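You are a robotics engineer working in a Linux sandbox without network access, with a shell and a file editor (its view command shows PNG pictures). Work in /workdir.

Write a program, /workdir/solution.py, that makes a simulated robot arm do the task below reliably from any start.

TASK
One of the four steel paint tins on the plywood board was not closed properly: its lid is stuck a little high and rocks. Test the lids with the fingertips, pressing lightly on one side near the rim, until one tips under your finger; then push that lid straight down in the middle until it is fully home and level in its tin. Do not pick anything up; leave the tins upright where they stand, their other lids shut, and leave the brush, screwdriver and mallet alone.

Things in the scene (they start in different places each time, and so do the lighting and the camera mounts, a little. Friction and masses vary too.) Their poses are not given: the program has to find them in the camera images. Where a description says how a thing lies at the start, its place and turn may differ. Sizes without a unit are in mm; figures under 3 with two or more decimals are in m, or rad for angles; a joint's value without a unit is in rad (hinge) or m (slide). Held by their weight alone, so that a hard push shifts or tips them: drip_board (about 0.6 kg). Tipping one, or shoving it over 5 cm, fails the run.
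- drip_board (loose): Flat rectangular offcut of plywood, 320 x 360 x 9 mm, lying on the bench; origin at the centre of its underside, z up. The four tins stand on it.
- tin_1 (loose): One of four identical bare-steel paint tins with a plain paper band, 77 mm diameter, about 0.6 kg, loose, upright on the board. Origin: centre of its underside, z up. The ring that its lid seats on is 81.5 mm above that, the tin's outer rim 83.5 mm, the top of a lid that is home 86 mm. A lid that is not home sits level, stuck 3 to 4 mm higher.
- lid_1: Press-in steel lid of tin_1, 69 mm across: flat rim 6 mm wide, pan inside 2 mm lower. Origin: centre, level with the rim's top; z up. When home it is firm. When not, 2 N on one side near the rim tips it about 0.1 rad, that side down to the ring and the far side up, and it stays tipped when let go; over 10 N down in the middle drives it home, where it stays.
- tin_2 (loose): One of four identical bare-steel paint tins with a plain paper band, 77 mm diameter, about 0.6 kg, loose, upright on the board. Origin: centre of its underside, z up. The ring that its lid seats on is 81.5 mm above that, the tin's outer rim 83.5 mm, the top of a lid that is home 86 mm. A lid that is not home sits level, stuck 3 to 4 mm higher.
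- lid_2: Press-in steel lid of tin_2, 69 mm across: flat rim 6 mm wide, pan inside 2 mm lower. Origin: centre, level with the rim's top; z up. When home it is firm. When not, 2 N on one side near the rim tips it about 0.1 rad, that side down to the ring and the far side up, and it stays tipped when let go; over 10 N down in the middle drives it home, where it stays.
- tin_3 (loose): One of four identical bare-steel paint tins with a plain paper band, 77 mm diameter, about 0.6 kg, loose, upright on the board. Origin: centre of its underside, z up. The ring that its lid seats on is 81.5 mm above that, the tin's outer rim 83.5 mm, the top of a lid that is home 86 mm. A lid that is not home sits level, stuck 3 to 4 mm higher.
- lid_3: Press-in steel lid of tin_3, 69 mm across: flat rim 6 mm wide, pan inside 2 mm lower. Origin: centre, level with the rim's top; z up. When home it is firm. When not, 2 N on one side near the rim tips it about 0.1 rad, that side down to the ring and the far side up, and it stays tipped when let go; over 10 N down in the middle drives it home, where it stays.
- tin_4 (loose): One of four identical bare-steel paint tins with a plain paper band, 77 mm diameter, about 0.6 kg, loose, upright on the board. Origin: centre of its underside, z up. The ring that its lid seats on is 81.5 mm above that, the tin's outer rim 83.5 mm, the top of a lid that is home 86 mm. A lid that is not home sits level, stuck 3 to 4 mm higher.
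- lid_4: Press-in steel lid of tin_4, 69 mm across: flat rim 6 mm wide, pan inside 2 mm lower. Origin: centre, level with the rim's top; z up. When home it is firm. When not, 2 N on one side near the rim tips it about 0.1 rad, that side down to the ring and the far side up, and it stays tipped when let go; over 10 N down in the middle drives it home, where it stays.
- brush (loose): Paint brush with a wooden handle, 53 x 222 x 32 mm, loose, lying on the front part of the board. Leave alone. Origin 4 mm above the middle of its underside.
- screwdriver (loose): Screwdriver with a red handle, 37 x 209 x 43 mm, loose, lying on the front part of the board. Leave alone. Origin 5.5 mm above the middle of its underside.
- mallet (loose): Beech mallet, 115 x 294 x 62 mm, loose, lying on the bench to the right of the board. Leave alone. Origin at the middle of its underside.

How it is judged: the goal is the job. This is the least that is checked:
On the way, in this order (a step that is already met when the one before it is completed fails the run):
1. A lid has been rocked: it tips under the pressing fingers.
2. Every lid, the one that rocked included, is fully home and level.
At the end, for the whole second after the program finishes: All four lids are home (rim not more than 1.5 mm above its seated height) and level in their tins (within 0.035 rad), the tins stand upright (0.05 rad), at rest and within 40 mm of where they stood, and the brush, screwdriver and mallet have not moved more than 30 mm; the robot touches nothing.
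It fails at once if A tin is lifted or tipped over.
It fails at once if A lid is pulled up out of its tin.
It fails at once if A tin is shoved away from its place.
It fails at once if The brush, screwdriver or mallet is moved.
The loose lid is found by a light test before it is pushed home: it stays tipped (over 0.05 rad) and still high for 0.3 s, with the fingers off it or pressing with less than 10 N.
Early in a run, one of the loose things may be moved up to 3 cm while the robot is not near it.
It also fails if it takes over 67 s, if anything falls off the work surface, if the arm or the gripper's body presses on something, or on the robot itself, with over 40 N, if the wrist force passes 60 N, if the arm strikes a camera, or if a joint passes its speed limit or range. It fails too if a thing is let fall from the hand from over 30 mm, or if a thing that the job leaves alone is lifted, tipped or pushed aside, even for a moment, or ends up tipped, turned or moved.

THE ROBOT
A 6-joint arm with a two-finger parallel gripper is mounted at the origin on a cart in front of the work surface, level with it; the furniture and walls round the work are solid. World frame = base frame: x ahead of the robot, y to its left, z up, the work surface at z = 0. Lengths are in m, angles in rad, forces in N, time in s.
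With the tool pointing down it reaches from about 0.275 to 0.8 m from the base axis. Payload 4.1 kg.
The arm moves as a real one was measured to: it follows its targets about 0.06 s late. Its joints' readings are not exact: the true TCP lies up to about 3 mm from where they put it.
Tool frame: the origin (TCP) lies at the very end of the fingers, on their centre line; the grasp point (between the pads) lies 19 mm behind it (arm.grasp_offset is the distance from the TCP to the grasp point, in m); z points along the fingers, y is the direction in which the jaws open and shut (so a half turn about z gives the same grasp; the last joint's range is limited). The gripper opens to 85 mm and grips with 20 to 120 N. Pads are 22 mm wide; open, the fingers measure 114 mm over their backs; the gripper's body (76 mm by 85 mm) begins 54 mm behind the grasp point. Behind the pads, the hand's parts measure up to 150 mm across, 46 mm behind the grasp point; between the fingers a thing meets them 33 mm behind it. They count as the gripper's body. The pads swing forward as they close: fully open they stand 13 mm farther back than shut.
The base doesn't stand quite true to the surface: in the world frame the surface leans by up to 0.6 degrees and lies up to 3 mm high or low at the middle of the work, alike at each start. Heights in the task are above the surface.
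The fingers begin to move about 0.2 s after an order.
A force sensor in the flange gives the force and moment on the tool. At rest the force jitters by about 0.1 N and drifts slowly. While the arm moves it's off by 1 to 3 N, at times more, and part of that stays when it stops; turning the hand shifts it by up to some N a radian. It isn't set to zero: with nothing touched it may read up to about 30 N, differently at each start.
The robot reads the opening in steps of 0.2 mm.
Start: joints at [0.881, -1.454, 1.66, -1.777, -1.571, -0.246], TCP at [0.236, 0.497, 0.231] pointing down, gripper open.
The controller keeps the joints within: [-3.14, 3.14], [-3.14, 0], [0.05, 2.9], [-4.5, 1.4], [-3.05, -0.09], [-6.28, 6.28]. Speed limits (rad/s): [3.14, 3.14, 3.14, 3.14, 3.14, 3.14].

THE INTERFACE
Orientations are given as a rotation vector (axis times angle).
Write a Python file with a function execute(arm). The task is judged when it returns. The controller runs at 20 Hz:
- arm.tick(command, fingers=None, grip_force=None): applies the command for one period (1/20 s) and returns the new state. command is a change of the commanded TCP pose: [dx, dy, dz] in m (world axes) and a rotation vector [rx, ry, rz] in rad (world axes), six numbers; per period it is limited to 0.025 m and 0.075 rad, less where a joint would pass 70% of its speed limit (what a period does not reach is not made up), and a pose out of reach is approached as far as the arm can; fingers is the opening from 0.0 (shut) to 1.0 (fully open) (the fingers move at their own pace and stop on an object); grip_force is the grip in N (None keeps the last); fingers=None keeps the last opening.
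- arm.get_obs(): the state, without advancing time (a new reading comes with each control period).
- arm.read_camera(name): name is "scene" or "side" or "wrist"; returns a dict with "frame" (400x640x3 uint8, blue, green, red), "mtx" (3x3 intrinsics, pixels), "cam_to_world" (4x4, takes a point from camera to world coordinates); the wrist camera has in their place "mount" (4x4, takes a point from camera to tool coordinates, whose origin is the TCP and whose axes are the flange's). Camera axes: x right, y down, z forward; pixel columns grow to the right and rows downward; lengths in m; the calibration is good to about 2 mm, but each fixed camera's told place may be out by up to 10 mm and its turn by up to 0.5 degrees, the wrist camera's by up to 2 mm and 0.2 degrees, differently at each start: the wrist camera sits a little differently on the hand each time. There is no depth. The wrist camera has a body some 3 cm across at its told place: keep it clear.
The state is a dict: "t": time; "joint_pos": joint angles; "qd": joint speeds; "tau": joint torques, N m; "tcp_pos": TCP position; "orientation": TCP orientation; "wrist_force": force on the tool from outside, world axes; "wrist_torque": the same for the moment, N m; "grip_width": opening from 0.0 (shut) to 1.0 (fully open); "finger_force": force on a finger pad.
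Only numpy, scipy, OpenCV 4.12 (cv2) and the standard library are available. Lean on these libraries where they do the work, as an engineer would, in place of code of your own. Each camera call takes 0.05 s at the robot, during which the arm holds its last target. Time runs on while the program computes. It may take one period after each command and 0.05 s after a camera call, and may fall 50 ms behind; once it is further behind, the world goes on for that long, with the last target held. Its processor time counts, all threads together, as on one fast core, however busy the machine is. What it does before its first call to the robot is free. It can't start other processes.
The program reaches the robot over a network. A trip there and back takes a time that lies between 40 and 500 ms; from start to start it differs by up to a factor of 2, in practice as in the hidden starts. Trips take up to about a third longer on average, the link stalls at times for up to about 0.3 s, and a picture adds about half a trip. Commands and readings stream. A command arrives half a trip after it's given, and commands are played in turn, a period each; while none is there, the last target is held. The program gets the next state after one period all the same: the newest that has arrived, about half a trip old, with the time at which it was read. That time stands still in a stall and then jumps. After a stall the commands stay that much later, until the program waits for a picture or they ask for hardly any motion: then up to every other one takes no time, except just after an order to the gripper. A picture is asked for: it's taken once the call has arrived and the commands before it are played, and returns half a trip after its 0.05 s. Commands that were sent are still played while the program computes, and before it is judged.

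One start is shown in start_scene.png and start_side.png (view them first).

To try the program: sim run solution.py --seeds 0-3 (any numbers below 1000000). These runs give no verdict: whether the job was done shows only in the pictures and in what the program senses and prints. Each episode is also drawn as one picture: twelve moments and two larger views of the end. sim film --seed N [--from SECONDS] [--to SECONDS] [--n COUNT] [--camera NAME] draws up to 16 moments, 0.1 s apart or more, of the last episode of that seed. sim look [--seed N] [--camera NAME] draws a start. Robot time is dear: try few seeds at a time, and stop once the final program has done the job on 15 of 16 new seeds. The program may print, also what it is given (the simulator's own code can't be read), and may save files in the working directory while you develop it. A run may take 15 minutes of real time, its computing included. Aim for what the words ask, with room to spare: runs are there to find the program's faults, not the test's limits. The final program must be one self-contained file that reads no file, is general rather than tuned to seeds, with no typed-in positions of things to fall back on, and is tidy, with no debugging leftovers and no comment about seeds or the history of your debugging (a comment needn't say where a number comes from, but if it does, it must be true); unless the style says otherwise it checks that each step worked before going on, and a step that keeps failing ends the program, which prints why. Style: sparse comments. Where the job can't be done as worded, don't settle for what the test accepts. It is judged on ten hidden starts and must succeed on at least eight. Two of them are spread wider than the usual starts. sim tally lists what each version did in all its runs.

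View /workdir/start_scene.png

View /workdir/start_side.png

```bash
cd /workdir; ls -la; sim --help; sim run --help; sim look --help; sim film --help; nproc
```

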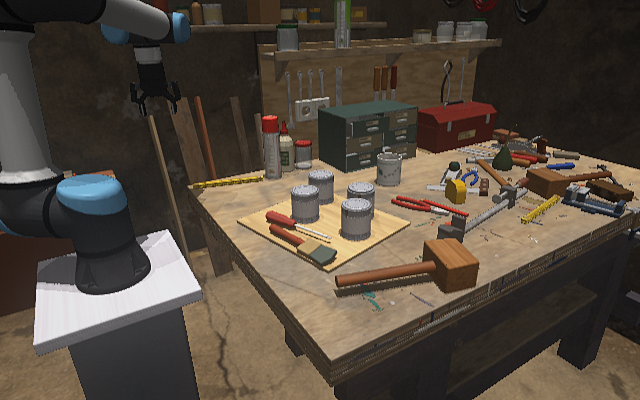

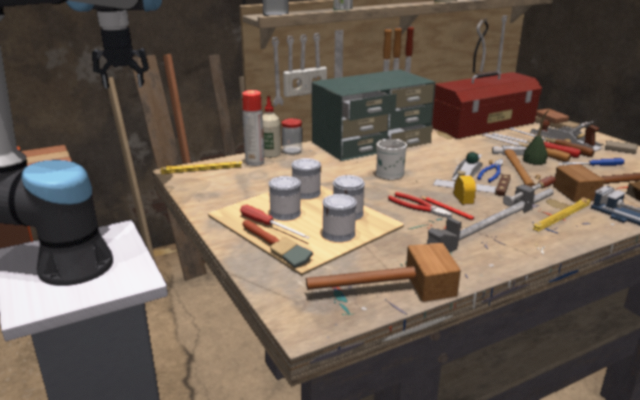

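```text
total 716
drwxr-xr-x  3 agent agent   4096 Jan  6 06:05 .
drwxr-xr-x 23 root  root    4096 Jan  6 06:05 ..
drwxr-xr-x  2 agent agent   4096 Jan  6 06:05 pics
-rw-r--r--  1 agent agent 394882 Jan  1  1970 start_scene.png
-rw-r--r--  1 agent agent 319846 Jan  1  1970 start_side.png
usage: sim [-h] {run,look,film,tally} ...

positional arguments:
  {run,look,film,tally}

options:
  -h, --help            show this help message and exit
usage: sim run [-h] [--seeds SEEDS] [--film] program

positional arguments:
  program

options:
  -h, --help     show this help message and exit
  --seeds SEEDS
  --film
usage: sim look [-h] [--seed SEED] [--camera CAMERA]

options:
  -h, --help       show this help message and exit
  --seed SEED
  --camera CAMERA
usage: sim film [-h] [--seed SEED] [--from START] [--to STOP] [--n N]
                [--camera CAMERA]

options:
  -h, --help       show this help message and exit
  --seed SEED
  --from START
  --to STOP
  --n N
  --camera CAMERA
4
```

```bash
cd /workdir; for s in 1 2 3; do sim look --seed $s; done; sim look --seed 1 --camera wrist; ls pics; sim tally
```

```text
picture: /workdir/pics/look_1.png
picture: /workdir/pics/look_2.png
picture: /workdir/pics/look_3.png
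picture: /workdir/pics/look_4.png
look_1.png
look_2.png
look_3.png
look_4.png
no runs yet
```

```bash
cd /workdir; python3 -c "
import cv2,numpy as np
a=[cv2.imread(f'pics/look_{i}.png') for i in range(1,5)]
print([x.shape for x in a])
a=[cv2.resize(x,(800,500)) for x in a]
cv2.imwrite('m.png',np.vstack([np.hstack(a[:2]),np.hstack(a[2:])]))"
```

View /workdir/m.png

```text
[(400, 640, 3), (400, 640, 3), (400, 640, 3), (400, 640, 3)]
```

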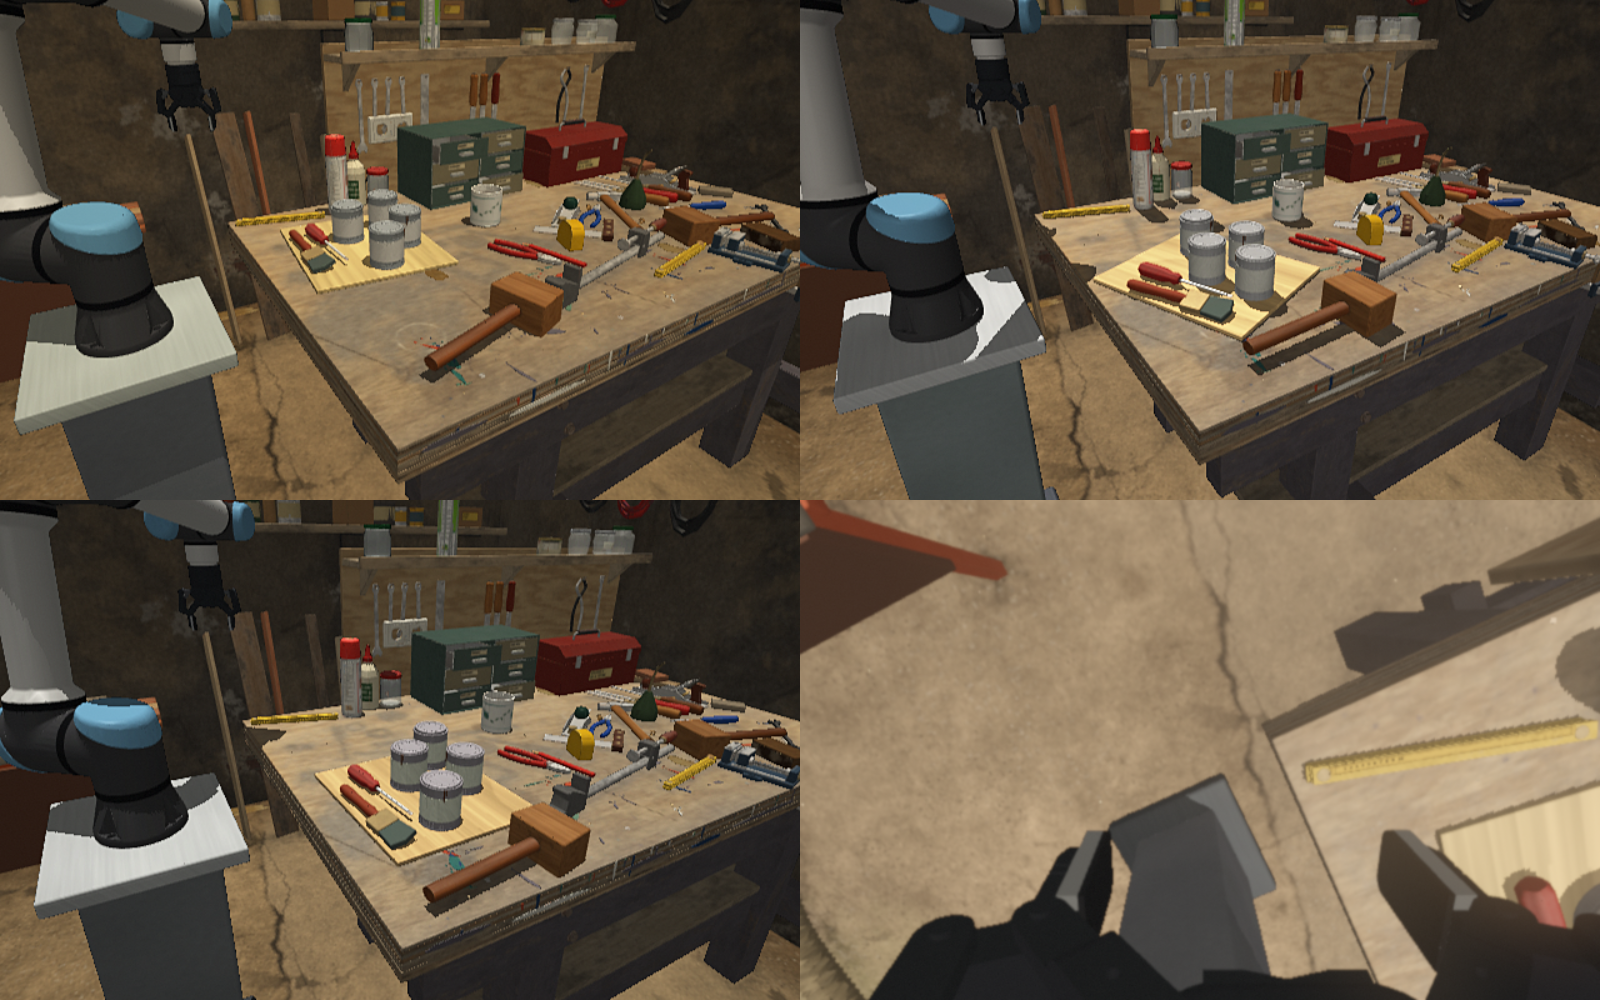

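```bash
cd /workdir; mkdir -p data; cat > p0.py <<'E'
import numpy as np
def execute(arm):
    np.set_printoptions(precision=4,suppress=True)
    print(arm.get_obs(), arm.grasp_offset)
    for n in ("scene","side","wrist"):
        c=arm.read_camera(n)
        print(n,{k:v for k,v in c.items() if k!="frame"}, arm.get_obs()['t'])
E
sim run p0.py --seeds 0; sim tally
```

```text
seed 0: ran (2.04 s)
  peaks (forces smoothed over 0.04 s; joint_speed as a share of its limit): {'wrist_N': 0.02, 'joint_speed': 0.0}
  printed:
    {'t': 0.0, 'joint_pos': array([ 0.8809, -1.4535,  1.66  , -1.7773, -1.5708, -0.2461]), 'qd': array([ 0.0005, -0.0001, -0.0009, -0.0006, -0.0003, -0.0006]), 'tau': array([ -0.2872, -27.7358, -22.7175,  -2.5509,  -0.0151,   0.0094]), 'tcp_pos': array([0.2361, 0.4967, 0.2313]), 'orientation': array([ 2.6559,  1.6781, -0.    ]), 'wrist_force': array([  5.5826,  10.4063, -17.41  ]), 'wrist_torque': array([ 0.2441, -0.3179, -0.1106]), 'finger_force': 0.0, 'grip_width': 1.0001405152224825} 0.0187
    scene {'mtx': array([[405.6957,   0.    , 328.4762],
           [  0.    , 405.6957, 195.9326],
           [  0.    ,   0.    ,   1.    ]]), 'cam_to_world': array([[ 0.8564, -0.24  ,  0.4571,  0.0298],
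           [-0.5147, -0.3278,  0.7922, -0.9203],
           [-0.0402, -0.9138, -0.4043,  0.5003],
           [ 0.    ,  0.    ,  0.    ,  1.    ]])} 0.175
    side {'mtx': array([[580.5703,   0.    , 317.1937],
           [  0.    , 580.5703, 199.9948],
           [  0.    ,   0.    ,   1.    ]]), 'cam_to_world': array([[ 0.8824, -0.2351,  0.4075, -0.0378],
           [-0.4693, -0.3798,  0.7972, -1.1617],
           [-0.0326, -0.8947, -0.4455,  0.6716],
           [ 0.    ,  0.    ,  0.    ,  1.    ]])} 0.4083
    wrist {'mtx': array([[362.0121,   0.    , 311.5356],
           [  0.    , 362.0121, 199.7499],
           [  0.    ,   0.    ,   1.    ]]), 'mount': array([[ 0.0011, -0.958 , -0.2868,  0.0716],
           [ 1.    ,  0.0008,  0.0013, -0.0189],
           [-0.0011, -0.2868,  0.958 , -0.1432],
           [ 0.    ,  0.    ,  0.    ,  1.    ]])} 0.6833
1 run
version 1, p0.py: 1 runs, on seeds 0; peak wrist force 0 N, highest fall 0 mm, largest shift of a thing to be left alone 0 mm
The program as it stands hasn't run.
```

```bash
cd /workdir; cat > t.py <<'E'
import numpy as np
K=np.array([[405.7,0,328.5],[0,405.7,195.9],[0,0,1]]);T=np.array([[ 0.8564, -0.24  ,  0.4571,  0.0298],[-0.5147, -0.3278,  0.7922, -0.9203],[-0.0402, -0.9138, -0.4043,  0.5003]])
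def f(u,v,z):
    d=T[:,:3]@np.linalg.solve(K,[u,v,1]);return (T[:,3]+d*(z-T[2,3])/d[2]).round(3)
for p in [(304,191),(320,174),(360,187),(356,205),(389,154),(346*.8,205*.8),(383*.8,195*.8),(440*.8,280*.8)]: print(f(*p,.095))
print(f(273,178,0),f(335,172,0),f(415,155,0))
E
python3 t.py
cat > p1.py <<'E'
import numpy as np,pickle,time
from scipy.spatial.transform import Rotation as R
def execute(arm):
    s=arm.get_obs(); P=[s['tcp_pos'].copy(),R.from_rotvec(s['orientation'])]
    out=[]
    def move(p,r,T):
        n=int(T*20);d=np.r_[np.array(p)-P[0],(r*P[1].inv()).as_rotvec()]
        u=np.linspace(0,1,n+1);u=np.diff(u*u*(3-2*u))
        for k in u: arm.tick(d*k,fingers=0.)
        P[:]=np.array(p),r
        for i in range(6): arm.tick(np.zeros(6))
    def snap(n):
        c=arm.read_camera(n);c['s']=arm.tick(np.zeros(6));c['n']=n;out.append(c);print(n,c['s']['t'],c['s']['tcp_pos'])
    snap('scene');snap('side')
    D=R.from_rotvec([np.pi,0,0])
    move([.55,0,.34],R.from_rotvec([0,-.2,0])*D,2.5);snap('wrist')
    move([.55,0,.2],D,1);snap('wrist')
    move([.55,0,.135],D,.7);snap('wrist')
    pickle.dump(out,open('data/s%d.pkl'%int(abs(s['wrist_force'][0])*1000),'wb'))
E
sim run p1.py --seeds 0-2; ls data
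python3 -c "
import cv2,numpy as np,pickle,glob
cv2.imwrite('m.png',np.vstack([np.hstack([c['frame'] for c in pickle.load(open(f,'rb'))[2:]]) for f in sorted(glob.glob('data/s*.pkl'))]))"
```

View /workdir/m.png

```text
[ 0.453 -0.062  0.095]
[0.547 0.019 0.095]
[ 0.583 -0.126  0.095]
[ 0.513 -0.209  0.095]
[0.812 0.041 0.095]
[0.484 0.174 0.095]
[0.593 0.186 0.095]
[ 0.452 -0.282  0.095]
[0.519 0.304 0.   ] [0.721 0.224 0.   ] [1.065 0.196 0.   ]
seed 0: ran (8.03 s)
  peaks (forces smoothed over 0.04 s; joint_speed as a share of its limit): {'wrist_N': 1.56, 'joint_speed': 0.25}
  printed:
    scene 0.2167 [0.23613335 0.49670654 0.23130186]
    side 0.5417 [0.23614157 0.4967116  0.23130886]
    wrist 3.6667 [5.50001075e-01 3.69712698e-06 3.40008375e-01]
    wrist 5.3 [5.50002274e-01 4.76793681e-06 2.00004414e-01]
    wrist 6.5917 [5.50001253e-01 1.64154728e-06 1.35004160e-01]
seed 1: ran (8.12 s)
  peaks (forces smoothed over 0.04 s; joint_speed as a share of its limit): {'wrist_N': 2.51, 'joint_speed': 0.25}
  printed:
    scene 0.2333 [0.23613886 0.49670833 0.23130306]
    side 0.5417 [0.23613886 0.49670833 0.23130306]
    wrist 3.7083 [ 5.49995338e-01 -1.29190956e-06  3.40000061e-01]
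    wrist 5.35 [ 5.49995052e-01 -1.78890181e-08  1.99991101e-01]
    wrist 6.675 [ 5.49998545e-01 -8.95329606e-07  1.34996559e-01]
seed 2: ran (7.83 s)
  peaks (forces smoothed over 0.04 s; joint_speed as a share of its limit): {'wrist_N': 1.12, 'joint_speed': 0.25}
  printed:
    scene 0.275 [0.23614157 0.4967116  0.23130886]
    side 0.525 [0.23613948 0.49670907 0.23130766]
    wrist 3.5583 [ 5.50003120e-01 -3.47710053e-06  3.40002021e-01]
    wrist 5.2 [5.50003194e-01 1.15415546e-06 2.00002526e-01]
    wrist 6.45 [5.50006908e-01 3.60378975e-06 1.35003187e-01]
seed 0 drawn, picture: /workdir/pics/film_4_0.png
seed 1 drawn, picture: /workdir/pics/film_4_1.png
seed 2 drawn, picture: /workdir/pics/film_4_2.png
3 run
s1460.pkl
s420.pkl
s5582.pkl
```

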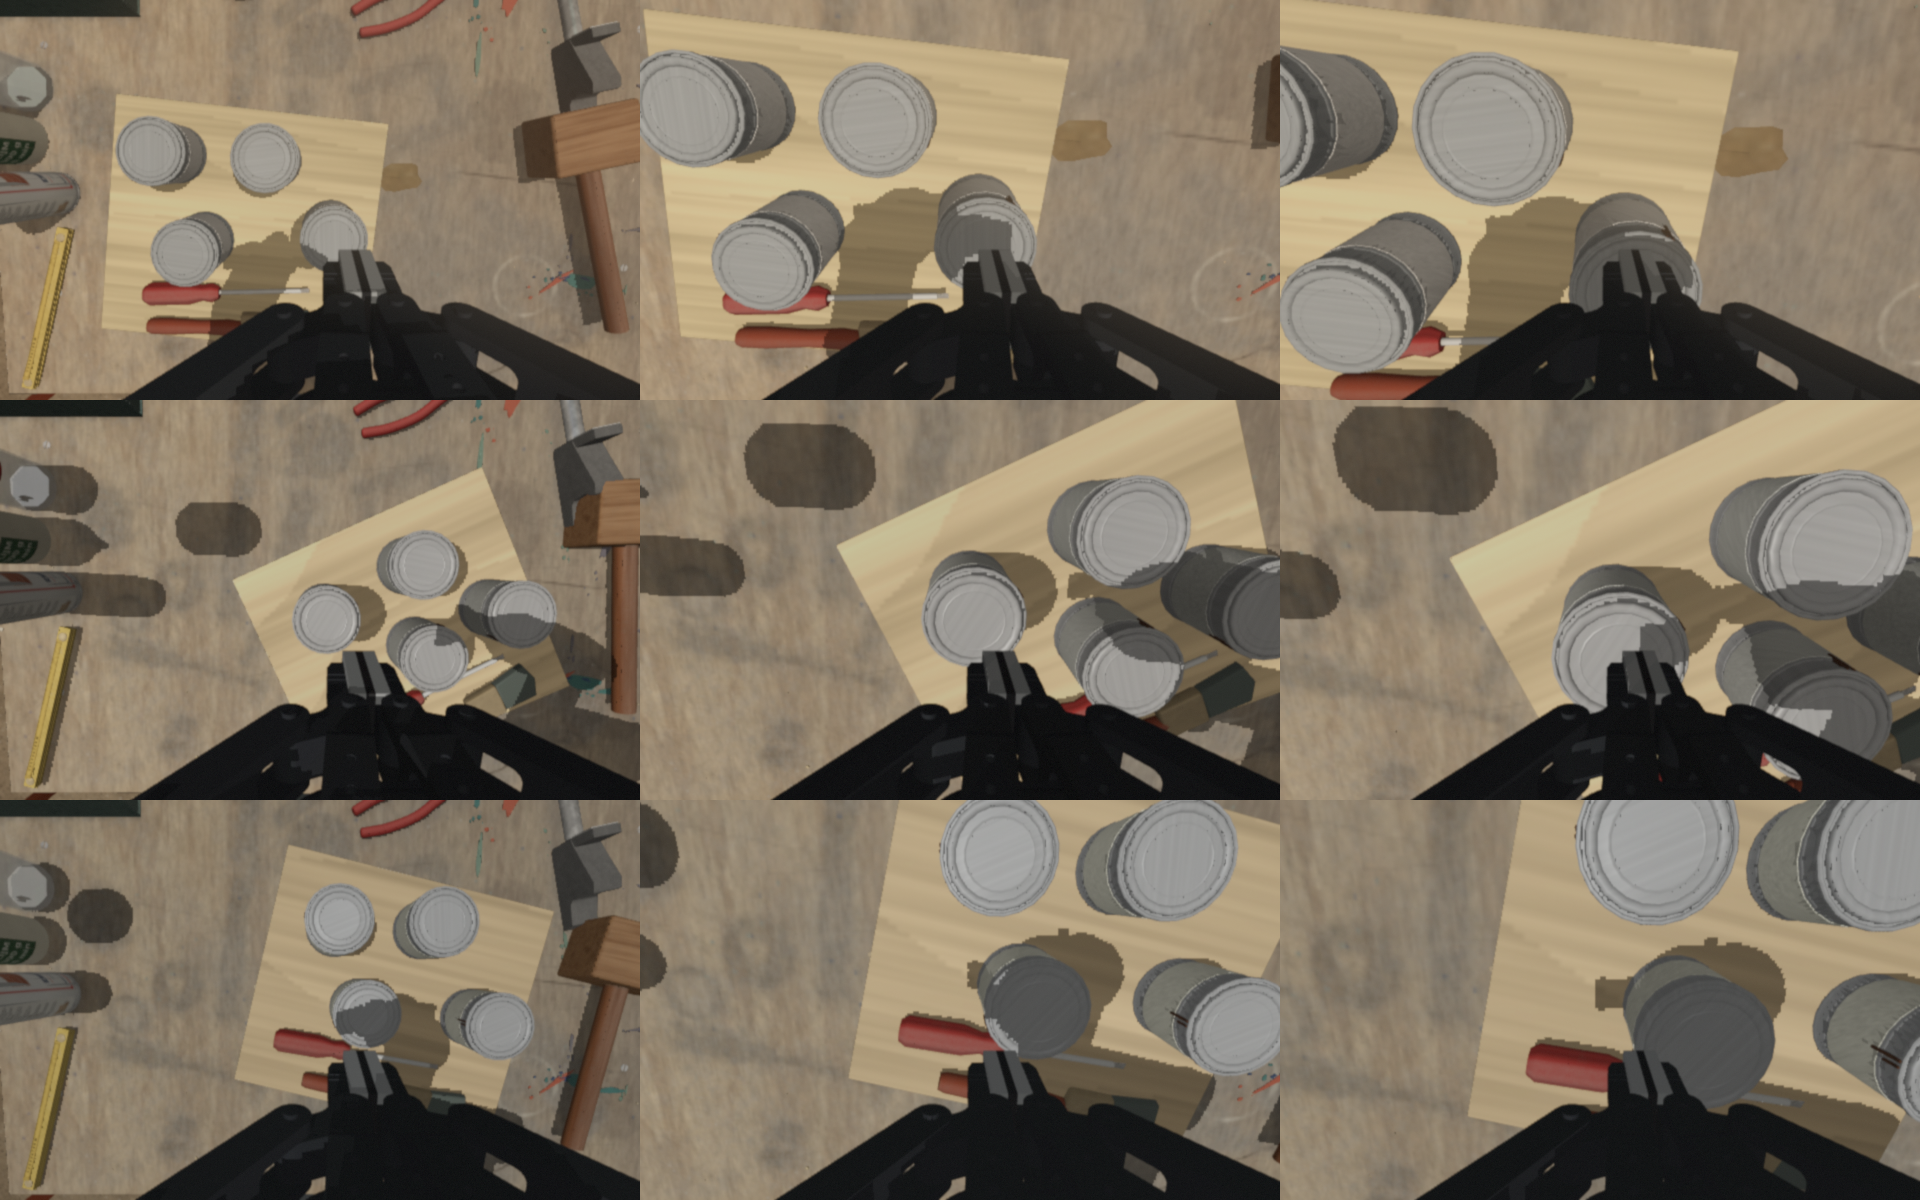

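```bash
cd /workdir; python3 -c "
import cv2,numpy as np,pickle,glob
def g(f):
    f=cv2.GaussianBlur(f.astype(np.float32),(0,0),.8);s=(f.max(2)-f.min(2))/(f.max(2)+5)
    return cv2.applyColorMap(np.clip(s*500,0,255).astype(np.uint8),cv2.COLORMAP_JET)
cv2.imwrite('m.png',np.vstack([np.hstack([g(c['frame']) for c in pickle.load(open(f,'rb'))[2:]]) for f in sorted(glob.glob('data/s*.pkl'))]))"
```

View /workdir/m.png

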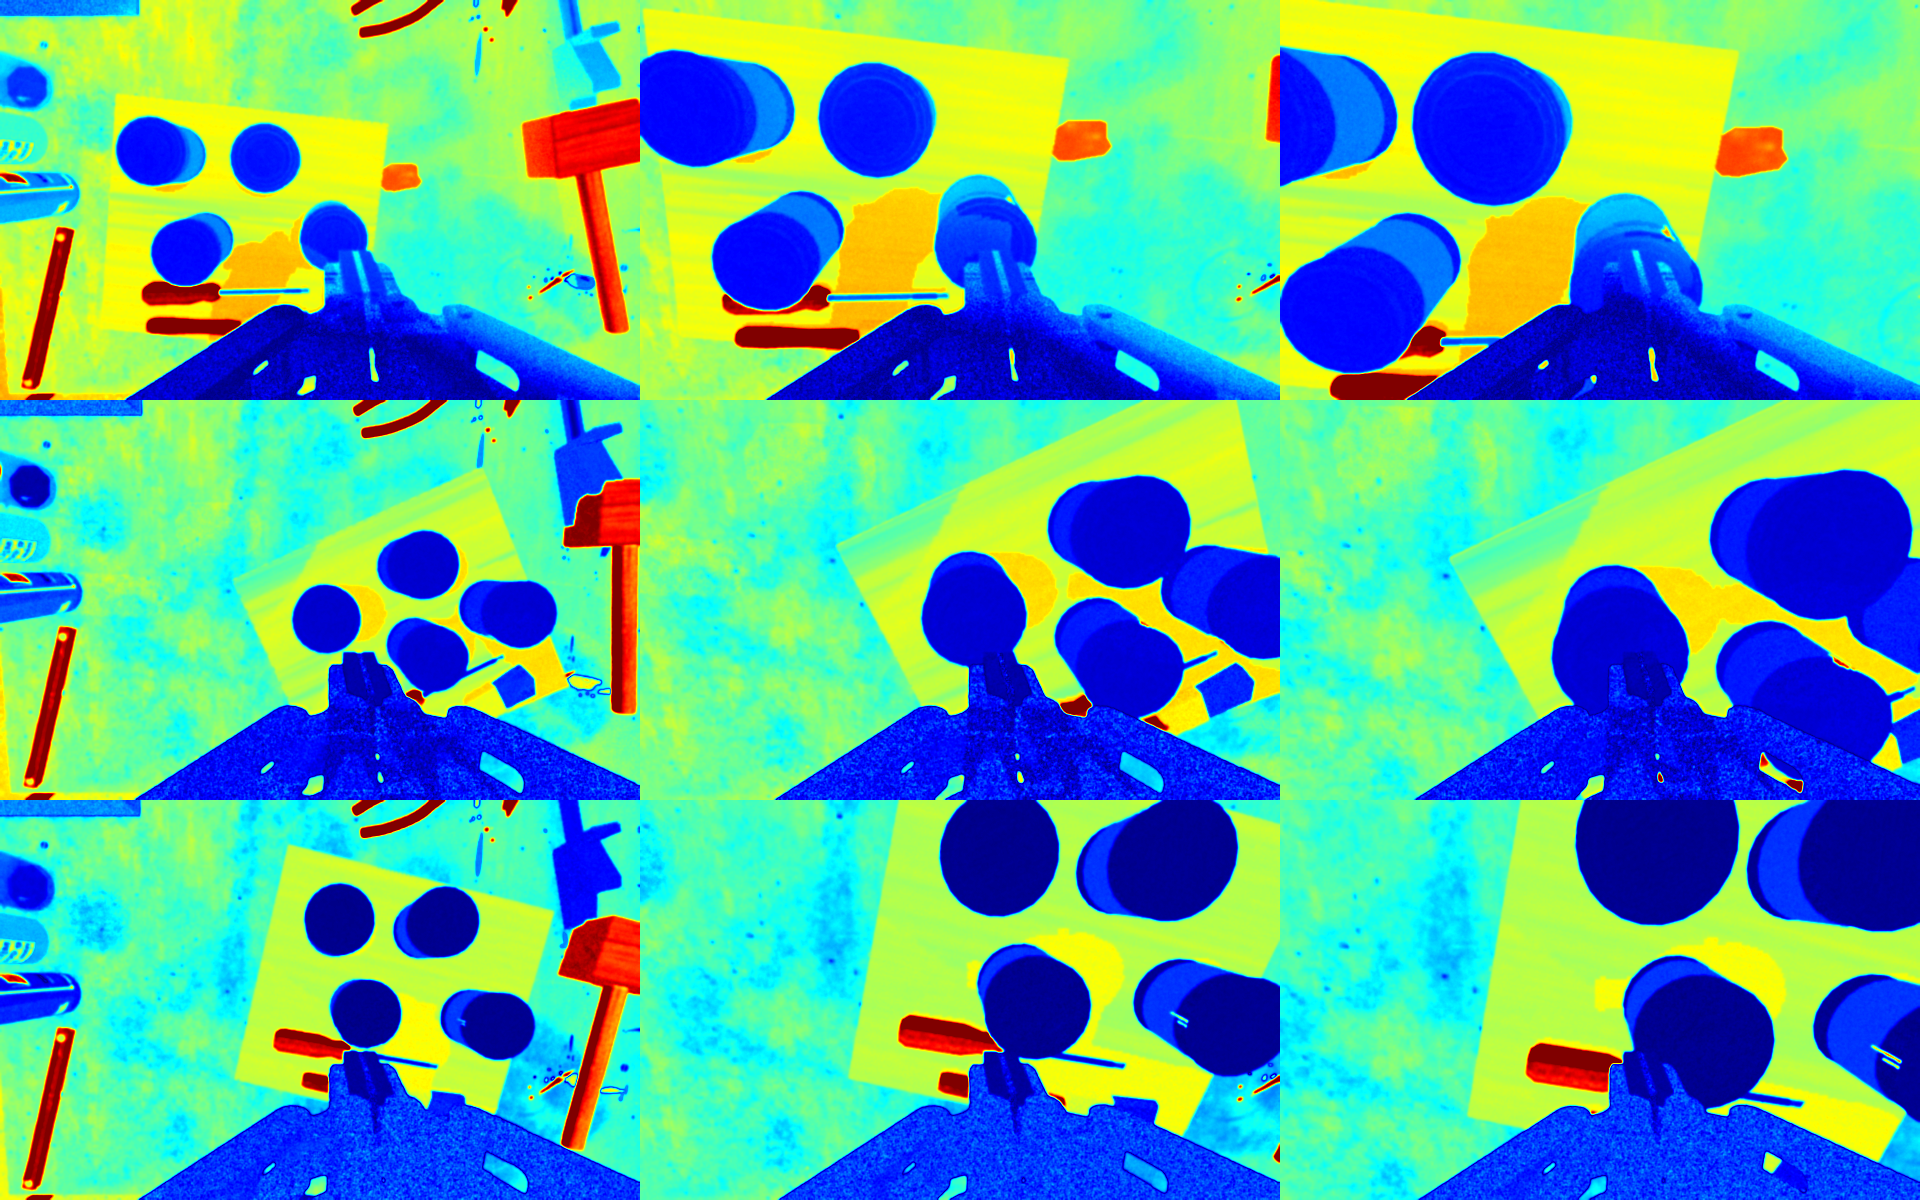

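```bash
cd /workdir; cat > vis.py <<'E'
from itertools import combinations

import cv2
import numpy as np
from scipy import ndimage
from scipy.optimize import least_squares
from scipy.spatial.transform import Rotation

TIN_RADIUS = 0.0385
BOARD_Z = 0.009
TIN_RIM_Z = BOARD_Z + 0.0835
LID_Z = BOARD_Z + 0.086


class View:
    """A wrist picture as a map of colour warmth, in which steel is low and wood high, shadow or not."""

    def __init__(self, shot, state):
        tool = Rotation.from_rotvec(state["orientation"]).as_matrix()
        self.mtx = shot["mtx"]
        self.axes = tool @ shot["mount"][:3, :3]
        self.eye = state["tcp_pos"] + tool @ shot["mount"][:3, 3]
        frame = cv2.GaussianBlur(shot["frame"].astype(np.float32), (0, 0), 0.8) + 4
        self.warmth = np.log(frame[..., 2] / frame[..., 0])
        self.hand_row = self.project(state["tcp_pos"] + 0.012 * tool[:, 0])[1]

    def project(self, points):
        pixels = (points - self.eye) @ self.axes @ self.mtx.T
        return pixels[..., :2] / pixels[..., 2:]

    def sample(self, xy):
        """Warmth at a 2-D array of points in the plane of the tins' rims; NaN outside the picture."""
        points = np.dstack([xy, np.full(xy.shape[:2], TIN_RIM_Z)])
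        pixels = self.project(points).astype(np.float32)
        return cv2.remap(self.warmth, pixels, None, cv2.INTER_LINEAR, borderValue=np.nan)

    def outline(self, centre, normals):
        """Silhouette of a tin, rim and foot, as seen in the plane of the rims."""
        rim = centre + TIN_RADIUS * normals
        shrink = (self.eye[2] - TIN_RIM_Z) / (self.eye[2] - BOARD_Z)
        foot = self.eye[:2] + shrink * (rim - self.eye[:2])
        return np.where(((rim - foot) * normals).sum(1, keepdims=True) > 0, rim, foot)

    def fit_tin(self, centre):
        """Returns the centre that best fits the edges, and the share of the outline that they confirm."""
        angles = np.linspace(0, 2 * np.pi, 72, endpoint=False)
        normals = np.c_[np.cos(angles), np.sin(angles)]
        for reach in (0.010, 0.005):
            offsets = np.arange(-reach, reach, 0.0002)
            outline = self.outline(centre, normals)
            profiles = self.sample(outline[:, None] + offsets[:, None] * normals[:, None])
            rise = np.nan_to_num(ndimage.gaussian_filter1d(profiles, 4, order=1, mode="nearest"))
            sharp = rise.max(1) > 0.006
            if sharp.sum() < 20:
                return centre, 0.0
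            gaps = offsets[rise.argmax(1)][sharp]
            design = np.c_[normals[sharp], np.ones(len(gaps))]
            fit = least_squares(lambda p: design @ p - gaps, np.zeros(3), lambda p: design.copy(),
                                loss="soft_l1", f_scale=0.0005)
            centre = centre + fit.x[:2]
        self.dr = fit.x[2]
        if abs(fit.x[2]) > 0.003:
            return centre, 0.0
        return centre, (np.abs(fit.fun) < 0.0015).sum() / len(angles)

    def tins(self):
        """Centres of the tins in view."""
        height = self.eye[2] - TIN_RIM_Z
        cell = height / 150
        middle = self.eye[:2] - height * self.axes[:2, 2] / self.axes[2, 2]
        grid = middle + cell * np.mgrid[-100:100, -150:150].transpose(1, 2, 0)
        warmth = self.sample(grid)
        steel, wood = np.percentile(self.warmth[:int(self.hand_row):4, ::4], [2, 70])
        grey = (warmth < steel + 0.45 * (wood - steel)).astype(np.uint8)
        grey = cv2.morphologyEx(grey, cv2.MORPH_CLOSE, np.ones((3, 3), np.uint8))
        room = cv2.distanceTransform(grey, cv2.DIST_L2, 5) * cell
        found = []
        while room.max() > 0.75 * TIN_RADIUS:
            row, col = np.unravel_index(room.argmax(), room.shape)
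            cv2.circle(room, (int(col), int(row)), int(1.2 * TIN_RADIUS / cell), 0, -1)
            centre, support = self.fit_tin(grid[row, col])
            print('   cand', grid[row, col].round(4), centre.round(4), round(support, 2), round(getattr(self,'dr',0)*1e3, 2))
            if support > 0.55 and all(np.linalg.norm(centre - c) > TIN_RADIUS for c in found):
                found.append(centre)
        return found
E
cat > t.py <<'E'
from vis import *
import pickle,glob,time
for f in sorted(glob.glob('data/s*.pkl')):
    for c in pickle.load(open(f,'rb'))[2:]:
        t=time.process_time();n=len(View(c,c['s']).tins());print(f,n,time.process_time()-t)
E
python3 t.py
```

```text
   cand [ 0.4104 -0.0459] [ 0.4104 -0.0459] 0.0 0.0
   cand [ 0.3729 -0.1076] [ 0.3729 -0.1076] 0.0 0.0
   cand [0.3702 0.0693] [0.36   0.0621] 0.28 1.72
   cand [ 0.3836 -0.0084] [ 0.3836 -0.0084] 0.0 1.72
   cand [0.6087 0.1953] [0.6089 0.1968] 1.0 -0.71
   cand [0.3568 0.1149] [0.3568 0.1149] 0.0 -0.71
   cand [0.4935 0.1631] [0.4933 0.1627] 0.96 -0.54
   cand [ 0.5096 -0.0084] [ 0.5093 -0.0067] 0.75 -0.67
   cand [0.6007 0.072 ] [0.6015 0.0709] 1.0 -0.29
   cand [ 0.456  -0.0325] [ 0.456  -0.0325] 0.0 -0.29
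   cand [ 0.397  -0.1505] [ 0.397  -0.1505] 0.0 -0.29
   cand [ 0.3514 -0.2577] [ 0.3514 -0.2577] 0.0 -0.29
   cand [ 0.3487 -0.1478] [ 0.3487 -0.1478] 0.0 -0.29
   cand [0.3997 0.0345] [0.39   0.0376] 0.0 -0.29
data/s1460.pkl 4 0.14146999299999985
   cand [ 0.3795 -0.08  ] [ 0.3795 -0.08  ] 0.0 0.0
   cand [0.4931 0.164 ] [0.4927 0.1635] 1.0 -0.14
   cand [0.6017 0.0704] [0.6014 0.071 ] 1.0 -0.25
   cand [0.3795 0.0971] [0.3795 0.0971] 0.0 -0.25
   cand [ 0.5098 -0.0065] [ 0.5089 -0.007 ] 0.76 -0.27
   cand [0.6101 0.1907] [0.6088 0.1974] 0.78 -0.29
   cand [ 0.448  -0.0249] [ 0.448  -0.0249] 0.0 -0.29
   cand [0.4213 0.0119] [0.4213 0.0119] 0.0 -0.29
   cand [ 0.3795 -0.1903] [ 0.3795 -0.1903] 0.0 -0.29
   cand [ 0.4229 -0.0633] [ 0.4229 -0.0633] 0.0 -0.29
data/s1460.pkl 4 0.07016527199999967
   cand [ 0.5066 -0.0073] [ 0.508  -0.0069] 0.57 0.09
   cand [0.493  0.1635] [0.4913 0.1651] 0.83 0.72
   cand [0.602  0.0707] [0.6013 0.0712] 1.0 -0.09
   cand [ 0.4423 -0.0544] [ 0.4423 -0.0544] 0.0 -0.09
data/s1460.pkl 3 0.05024979200000024
   cand [ 0.3863 -0.054 ] [ 0.3863 -0.054 ] 0.0 0.0
   cand [ 0.3729 -0.0996] [ 0.3729 -0.0996] 0.0 0.0
   cand [0.3675 0.064 ] [0.362  0.0527] 0.35 -0.14
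   cand [ 0.4318 -0.046 ] [ 0.4327 -0.0473] 0.0 3.71
   cand [ 0.3889 -0.0084] [ 0.3889 -0.0084] 0.0 3.71
   cand [ 0.3568 -0.1425] [ 0.352  -0.1413] 0.0 3.71
   cand [0.5337 0.0023] [0.5323 0.0018] 1.0 -0.48
   cand [ 0.5391 -0.2175] [ 0.5385 -0.2181] 1.0 -0.55
   cand [ 0.4881 -0.121 ] [ 0.487  -0.1212] 0.86 -0.59
   cand [ 0.5927 -0.1049] [ 0.5939 -0.1065] 1.0 -0.44
   cand [0.3541 0.1095] [0.3541 0.1095] 0.0 -0.44
   cand [ 0.3514 -0.2604] [ 0.3537 -0.2603] 0.0 -0.44
   cand [ 0.3997 -0.1585] [ 0.3997 -0.1585] 0.0 -0.44
   cand [ 0.6999 -0.2738] [ 0.7022 -0.2719] 0.0 -3.21
data/s420.pkl 4 0.1434562239999999
   cand [0.3795 0.0704] [0.3795 0.0704] 0.0 0.0
   cand [ 0.4313 -0.0299] [ 0.4308 -0.0314] 0.0 -3.19
   cand [ 0.3795 -0.0834] [ 0.3837 -0.0776] 0.0 -3.19
   cand [ 0.4864 -0.1218] [ 0.4857 -0.1218] 0.79 0.07
   cand [ 0.5934 -0.1051] [ 0.5933 -0.1064] 0.9 -0.28
   cand [0.5316 0.0019] [0.5312 0.0022] 0.86 -0.24
   cand [0.4162 0.042 ] [0.4162 0.042 ] 0.0 -0.24
   cand [ 0.3795 -0.1937] [ 0.3795 -0.1937] 0.0 -0.24
   cand [ 0.5499 -0.1853] [ 0.5499 -0.1853] 0.0 -0.24
data/s420.pkl 3 0.08955606100000013
   cand [ 0.4856 -0.0049] [ 0.4856 -0.0049] 0.0 0.0
   cand [0.5314 0.0026] [0.5307 0.0024] 0.71 0.01
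   cand [ 0.4856 -0.1212] [ 0.4852 -0.1221] 0.76 0.28
   cand [ 0.5933 -0.1064] [ 0.5931 -0.1066] 0.83 -0.1
   cand [0.4423 0.057 ] [0.4423 0.057 ] 0.0 -0.1
   cand [ 0.4423 -0.0569] [ 0.4423 -0.0569] 0.0 -0.1
data/s420.pkl 3 0.057210045000000154
   cand [ 0.3889 -0.054 ] [ 0.3889 -0.054 ] 0.0 0.0
   cand [ 0.3782 -0.1264] [ 0.3782 -0.1264] 0.0 0.0
   cand [0.3675 0.0613] [0.3597 0.052 ] 0.26 0.29
   cand [ 0.4345 -0.0459] [ 0.4335 -0.0486] 0.0 4.17
   cand [ 0.3863 -0.0084] [ 0.3863 -0.0084] 0.0 4.17
   cand [ 0.6436 -0.0111] [ 0.6441 -0.0118] 1.0 -0.16
   cand [ 0.5257 -0.1934] [ 0.5249 -0.1936] 1.0 -0.41
   cand [ 0.6409 -0.1264] [ 0.641  -0.1268] 1.0 -0.51
   cand [ 0.5391 -0.0433] [ 0.5387 -0.0438] 0.94 -0.53
   cand [ 0.3541 -0.0862] [ 0.3541 -0.0862] 0.0 -0.53
   cand [0.3541 0.1069] [0.3541 0.1069] 0.0 -0.53
   cand [ 0.3514 -0.2658] [ 0.3514 -0.2658] 0.0 -0.53
   cand [ 0.6972 -0.2738] [ 0.693  -0.2627] 0.0 -0.53
   cand [ 0.3997 -0.1693] [ 0.3998 -0.1728] 0.0 -0.53
data/s5582.pkl 4 0.13549293999999978
   cand [ 0.3795 -0.0616] [ 0.3795 -0.0616] 0.0 0.0
   cand [ 0.4179 -0.0366] [ 0.4284 -0.0343] 0.19 -1.42
   cand [0.3795 0.0687] [0.3795 0.0687] 0.0 -1.42
   cand [ 0.5382 -0.0433] [ 0.5378 -0.0441] 0.92 -0.02
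   cand [ 0.4146 -0.0901] [ 0.4146 -0.0901] 0.0 -0.02
   cand [ 0.6402 -0.1268] [ 0.6407 -0.1276] 0.86 -0.29
   cand [0.4162 0.0403] [0.4162 0.0403] 0.0 -0.29
   cand [ 0.5299 -0.1837] [ 0.5243 -0.1946] 0.75 0.17
   cand [ 0.6419 -0.0132] [ 0.6441 -0.0119] 0.79 -0.04
   cand [ 0.3795 -0.197 ] [ 0.3795 -0.197 ] 0.0 -0.04
   cand [ 0.463  -0.0249] [ 0.463  -0.0249] 0.0 -0.04
data/s5582.pkl 4 0.09920220400000002
   cand [ 0.4423 -0.0408] [ 0.4423 -0.0408] 0.0 0.0
   cand [ 0.5376 -0.042 ] [ 0.5376 -0.0443] 0.75 0.06
   cand [0.4423 0.0558] [0.4523 0.0575] 0.21 -1.13
   cand [ 0.4831 -0.0197] [ 0.4831 -0.0197] 0.0 -1.13
   cand [ 0.4423 -0.1249] [ 0.4423 -0.1249] 0.0 -1.13
data/s5582.pkl 1 0.05507616399999993
```

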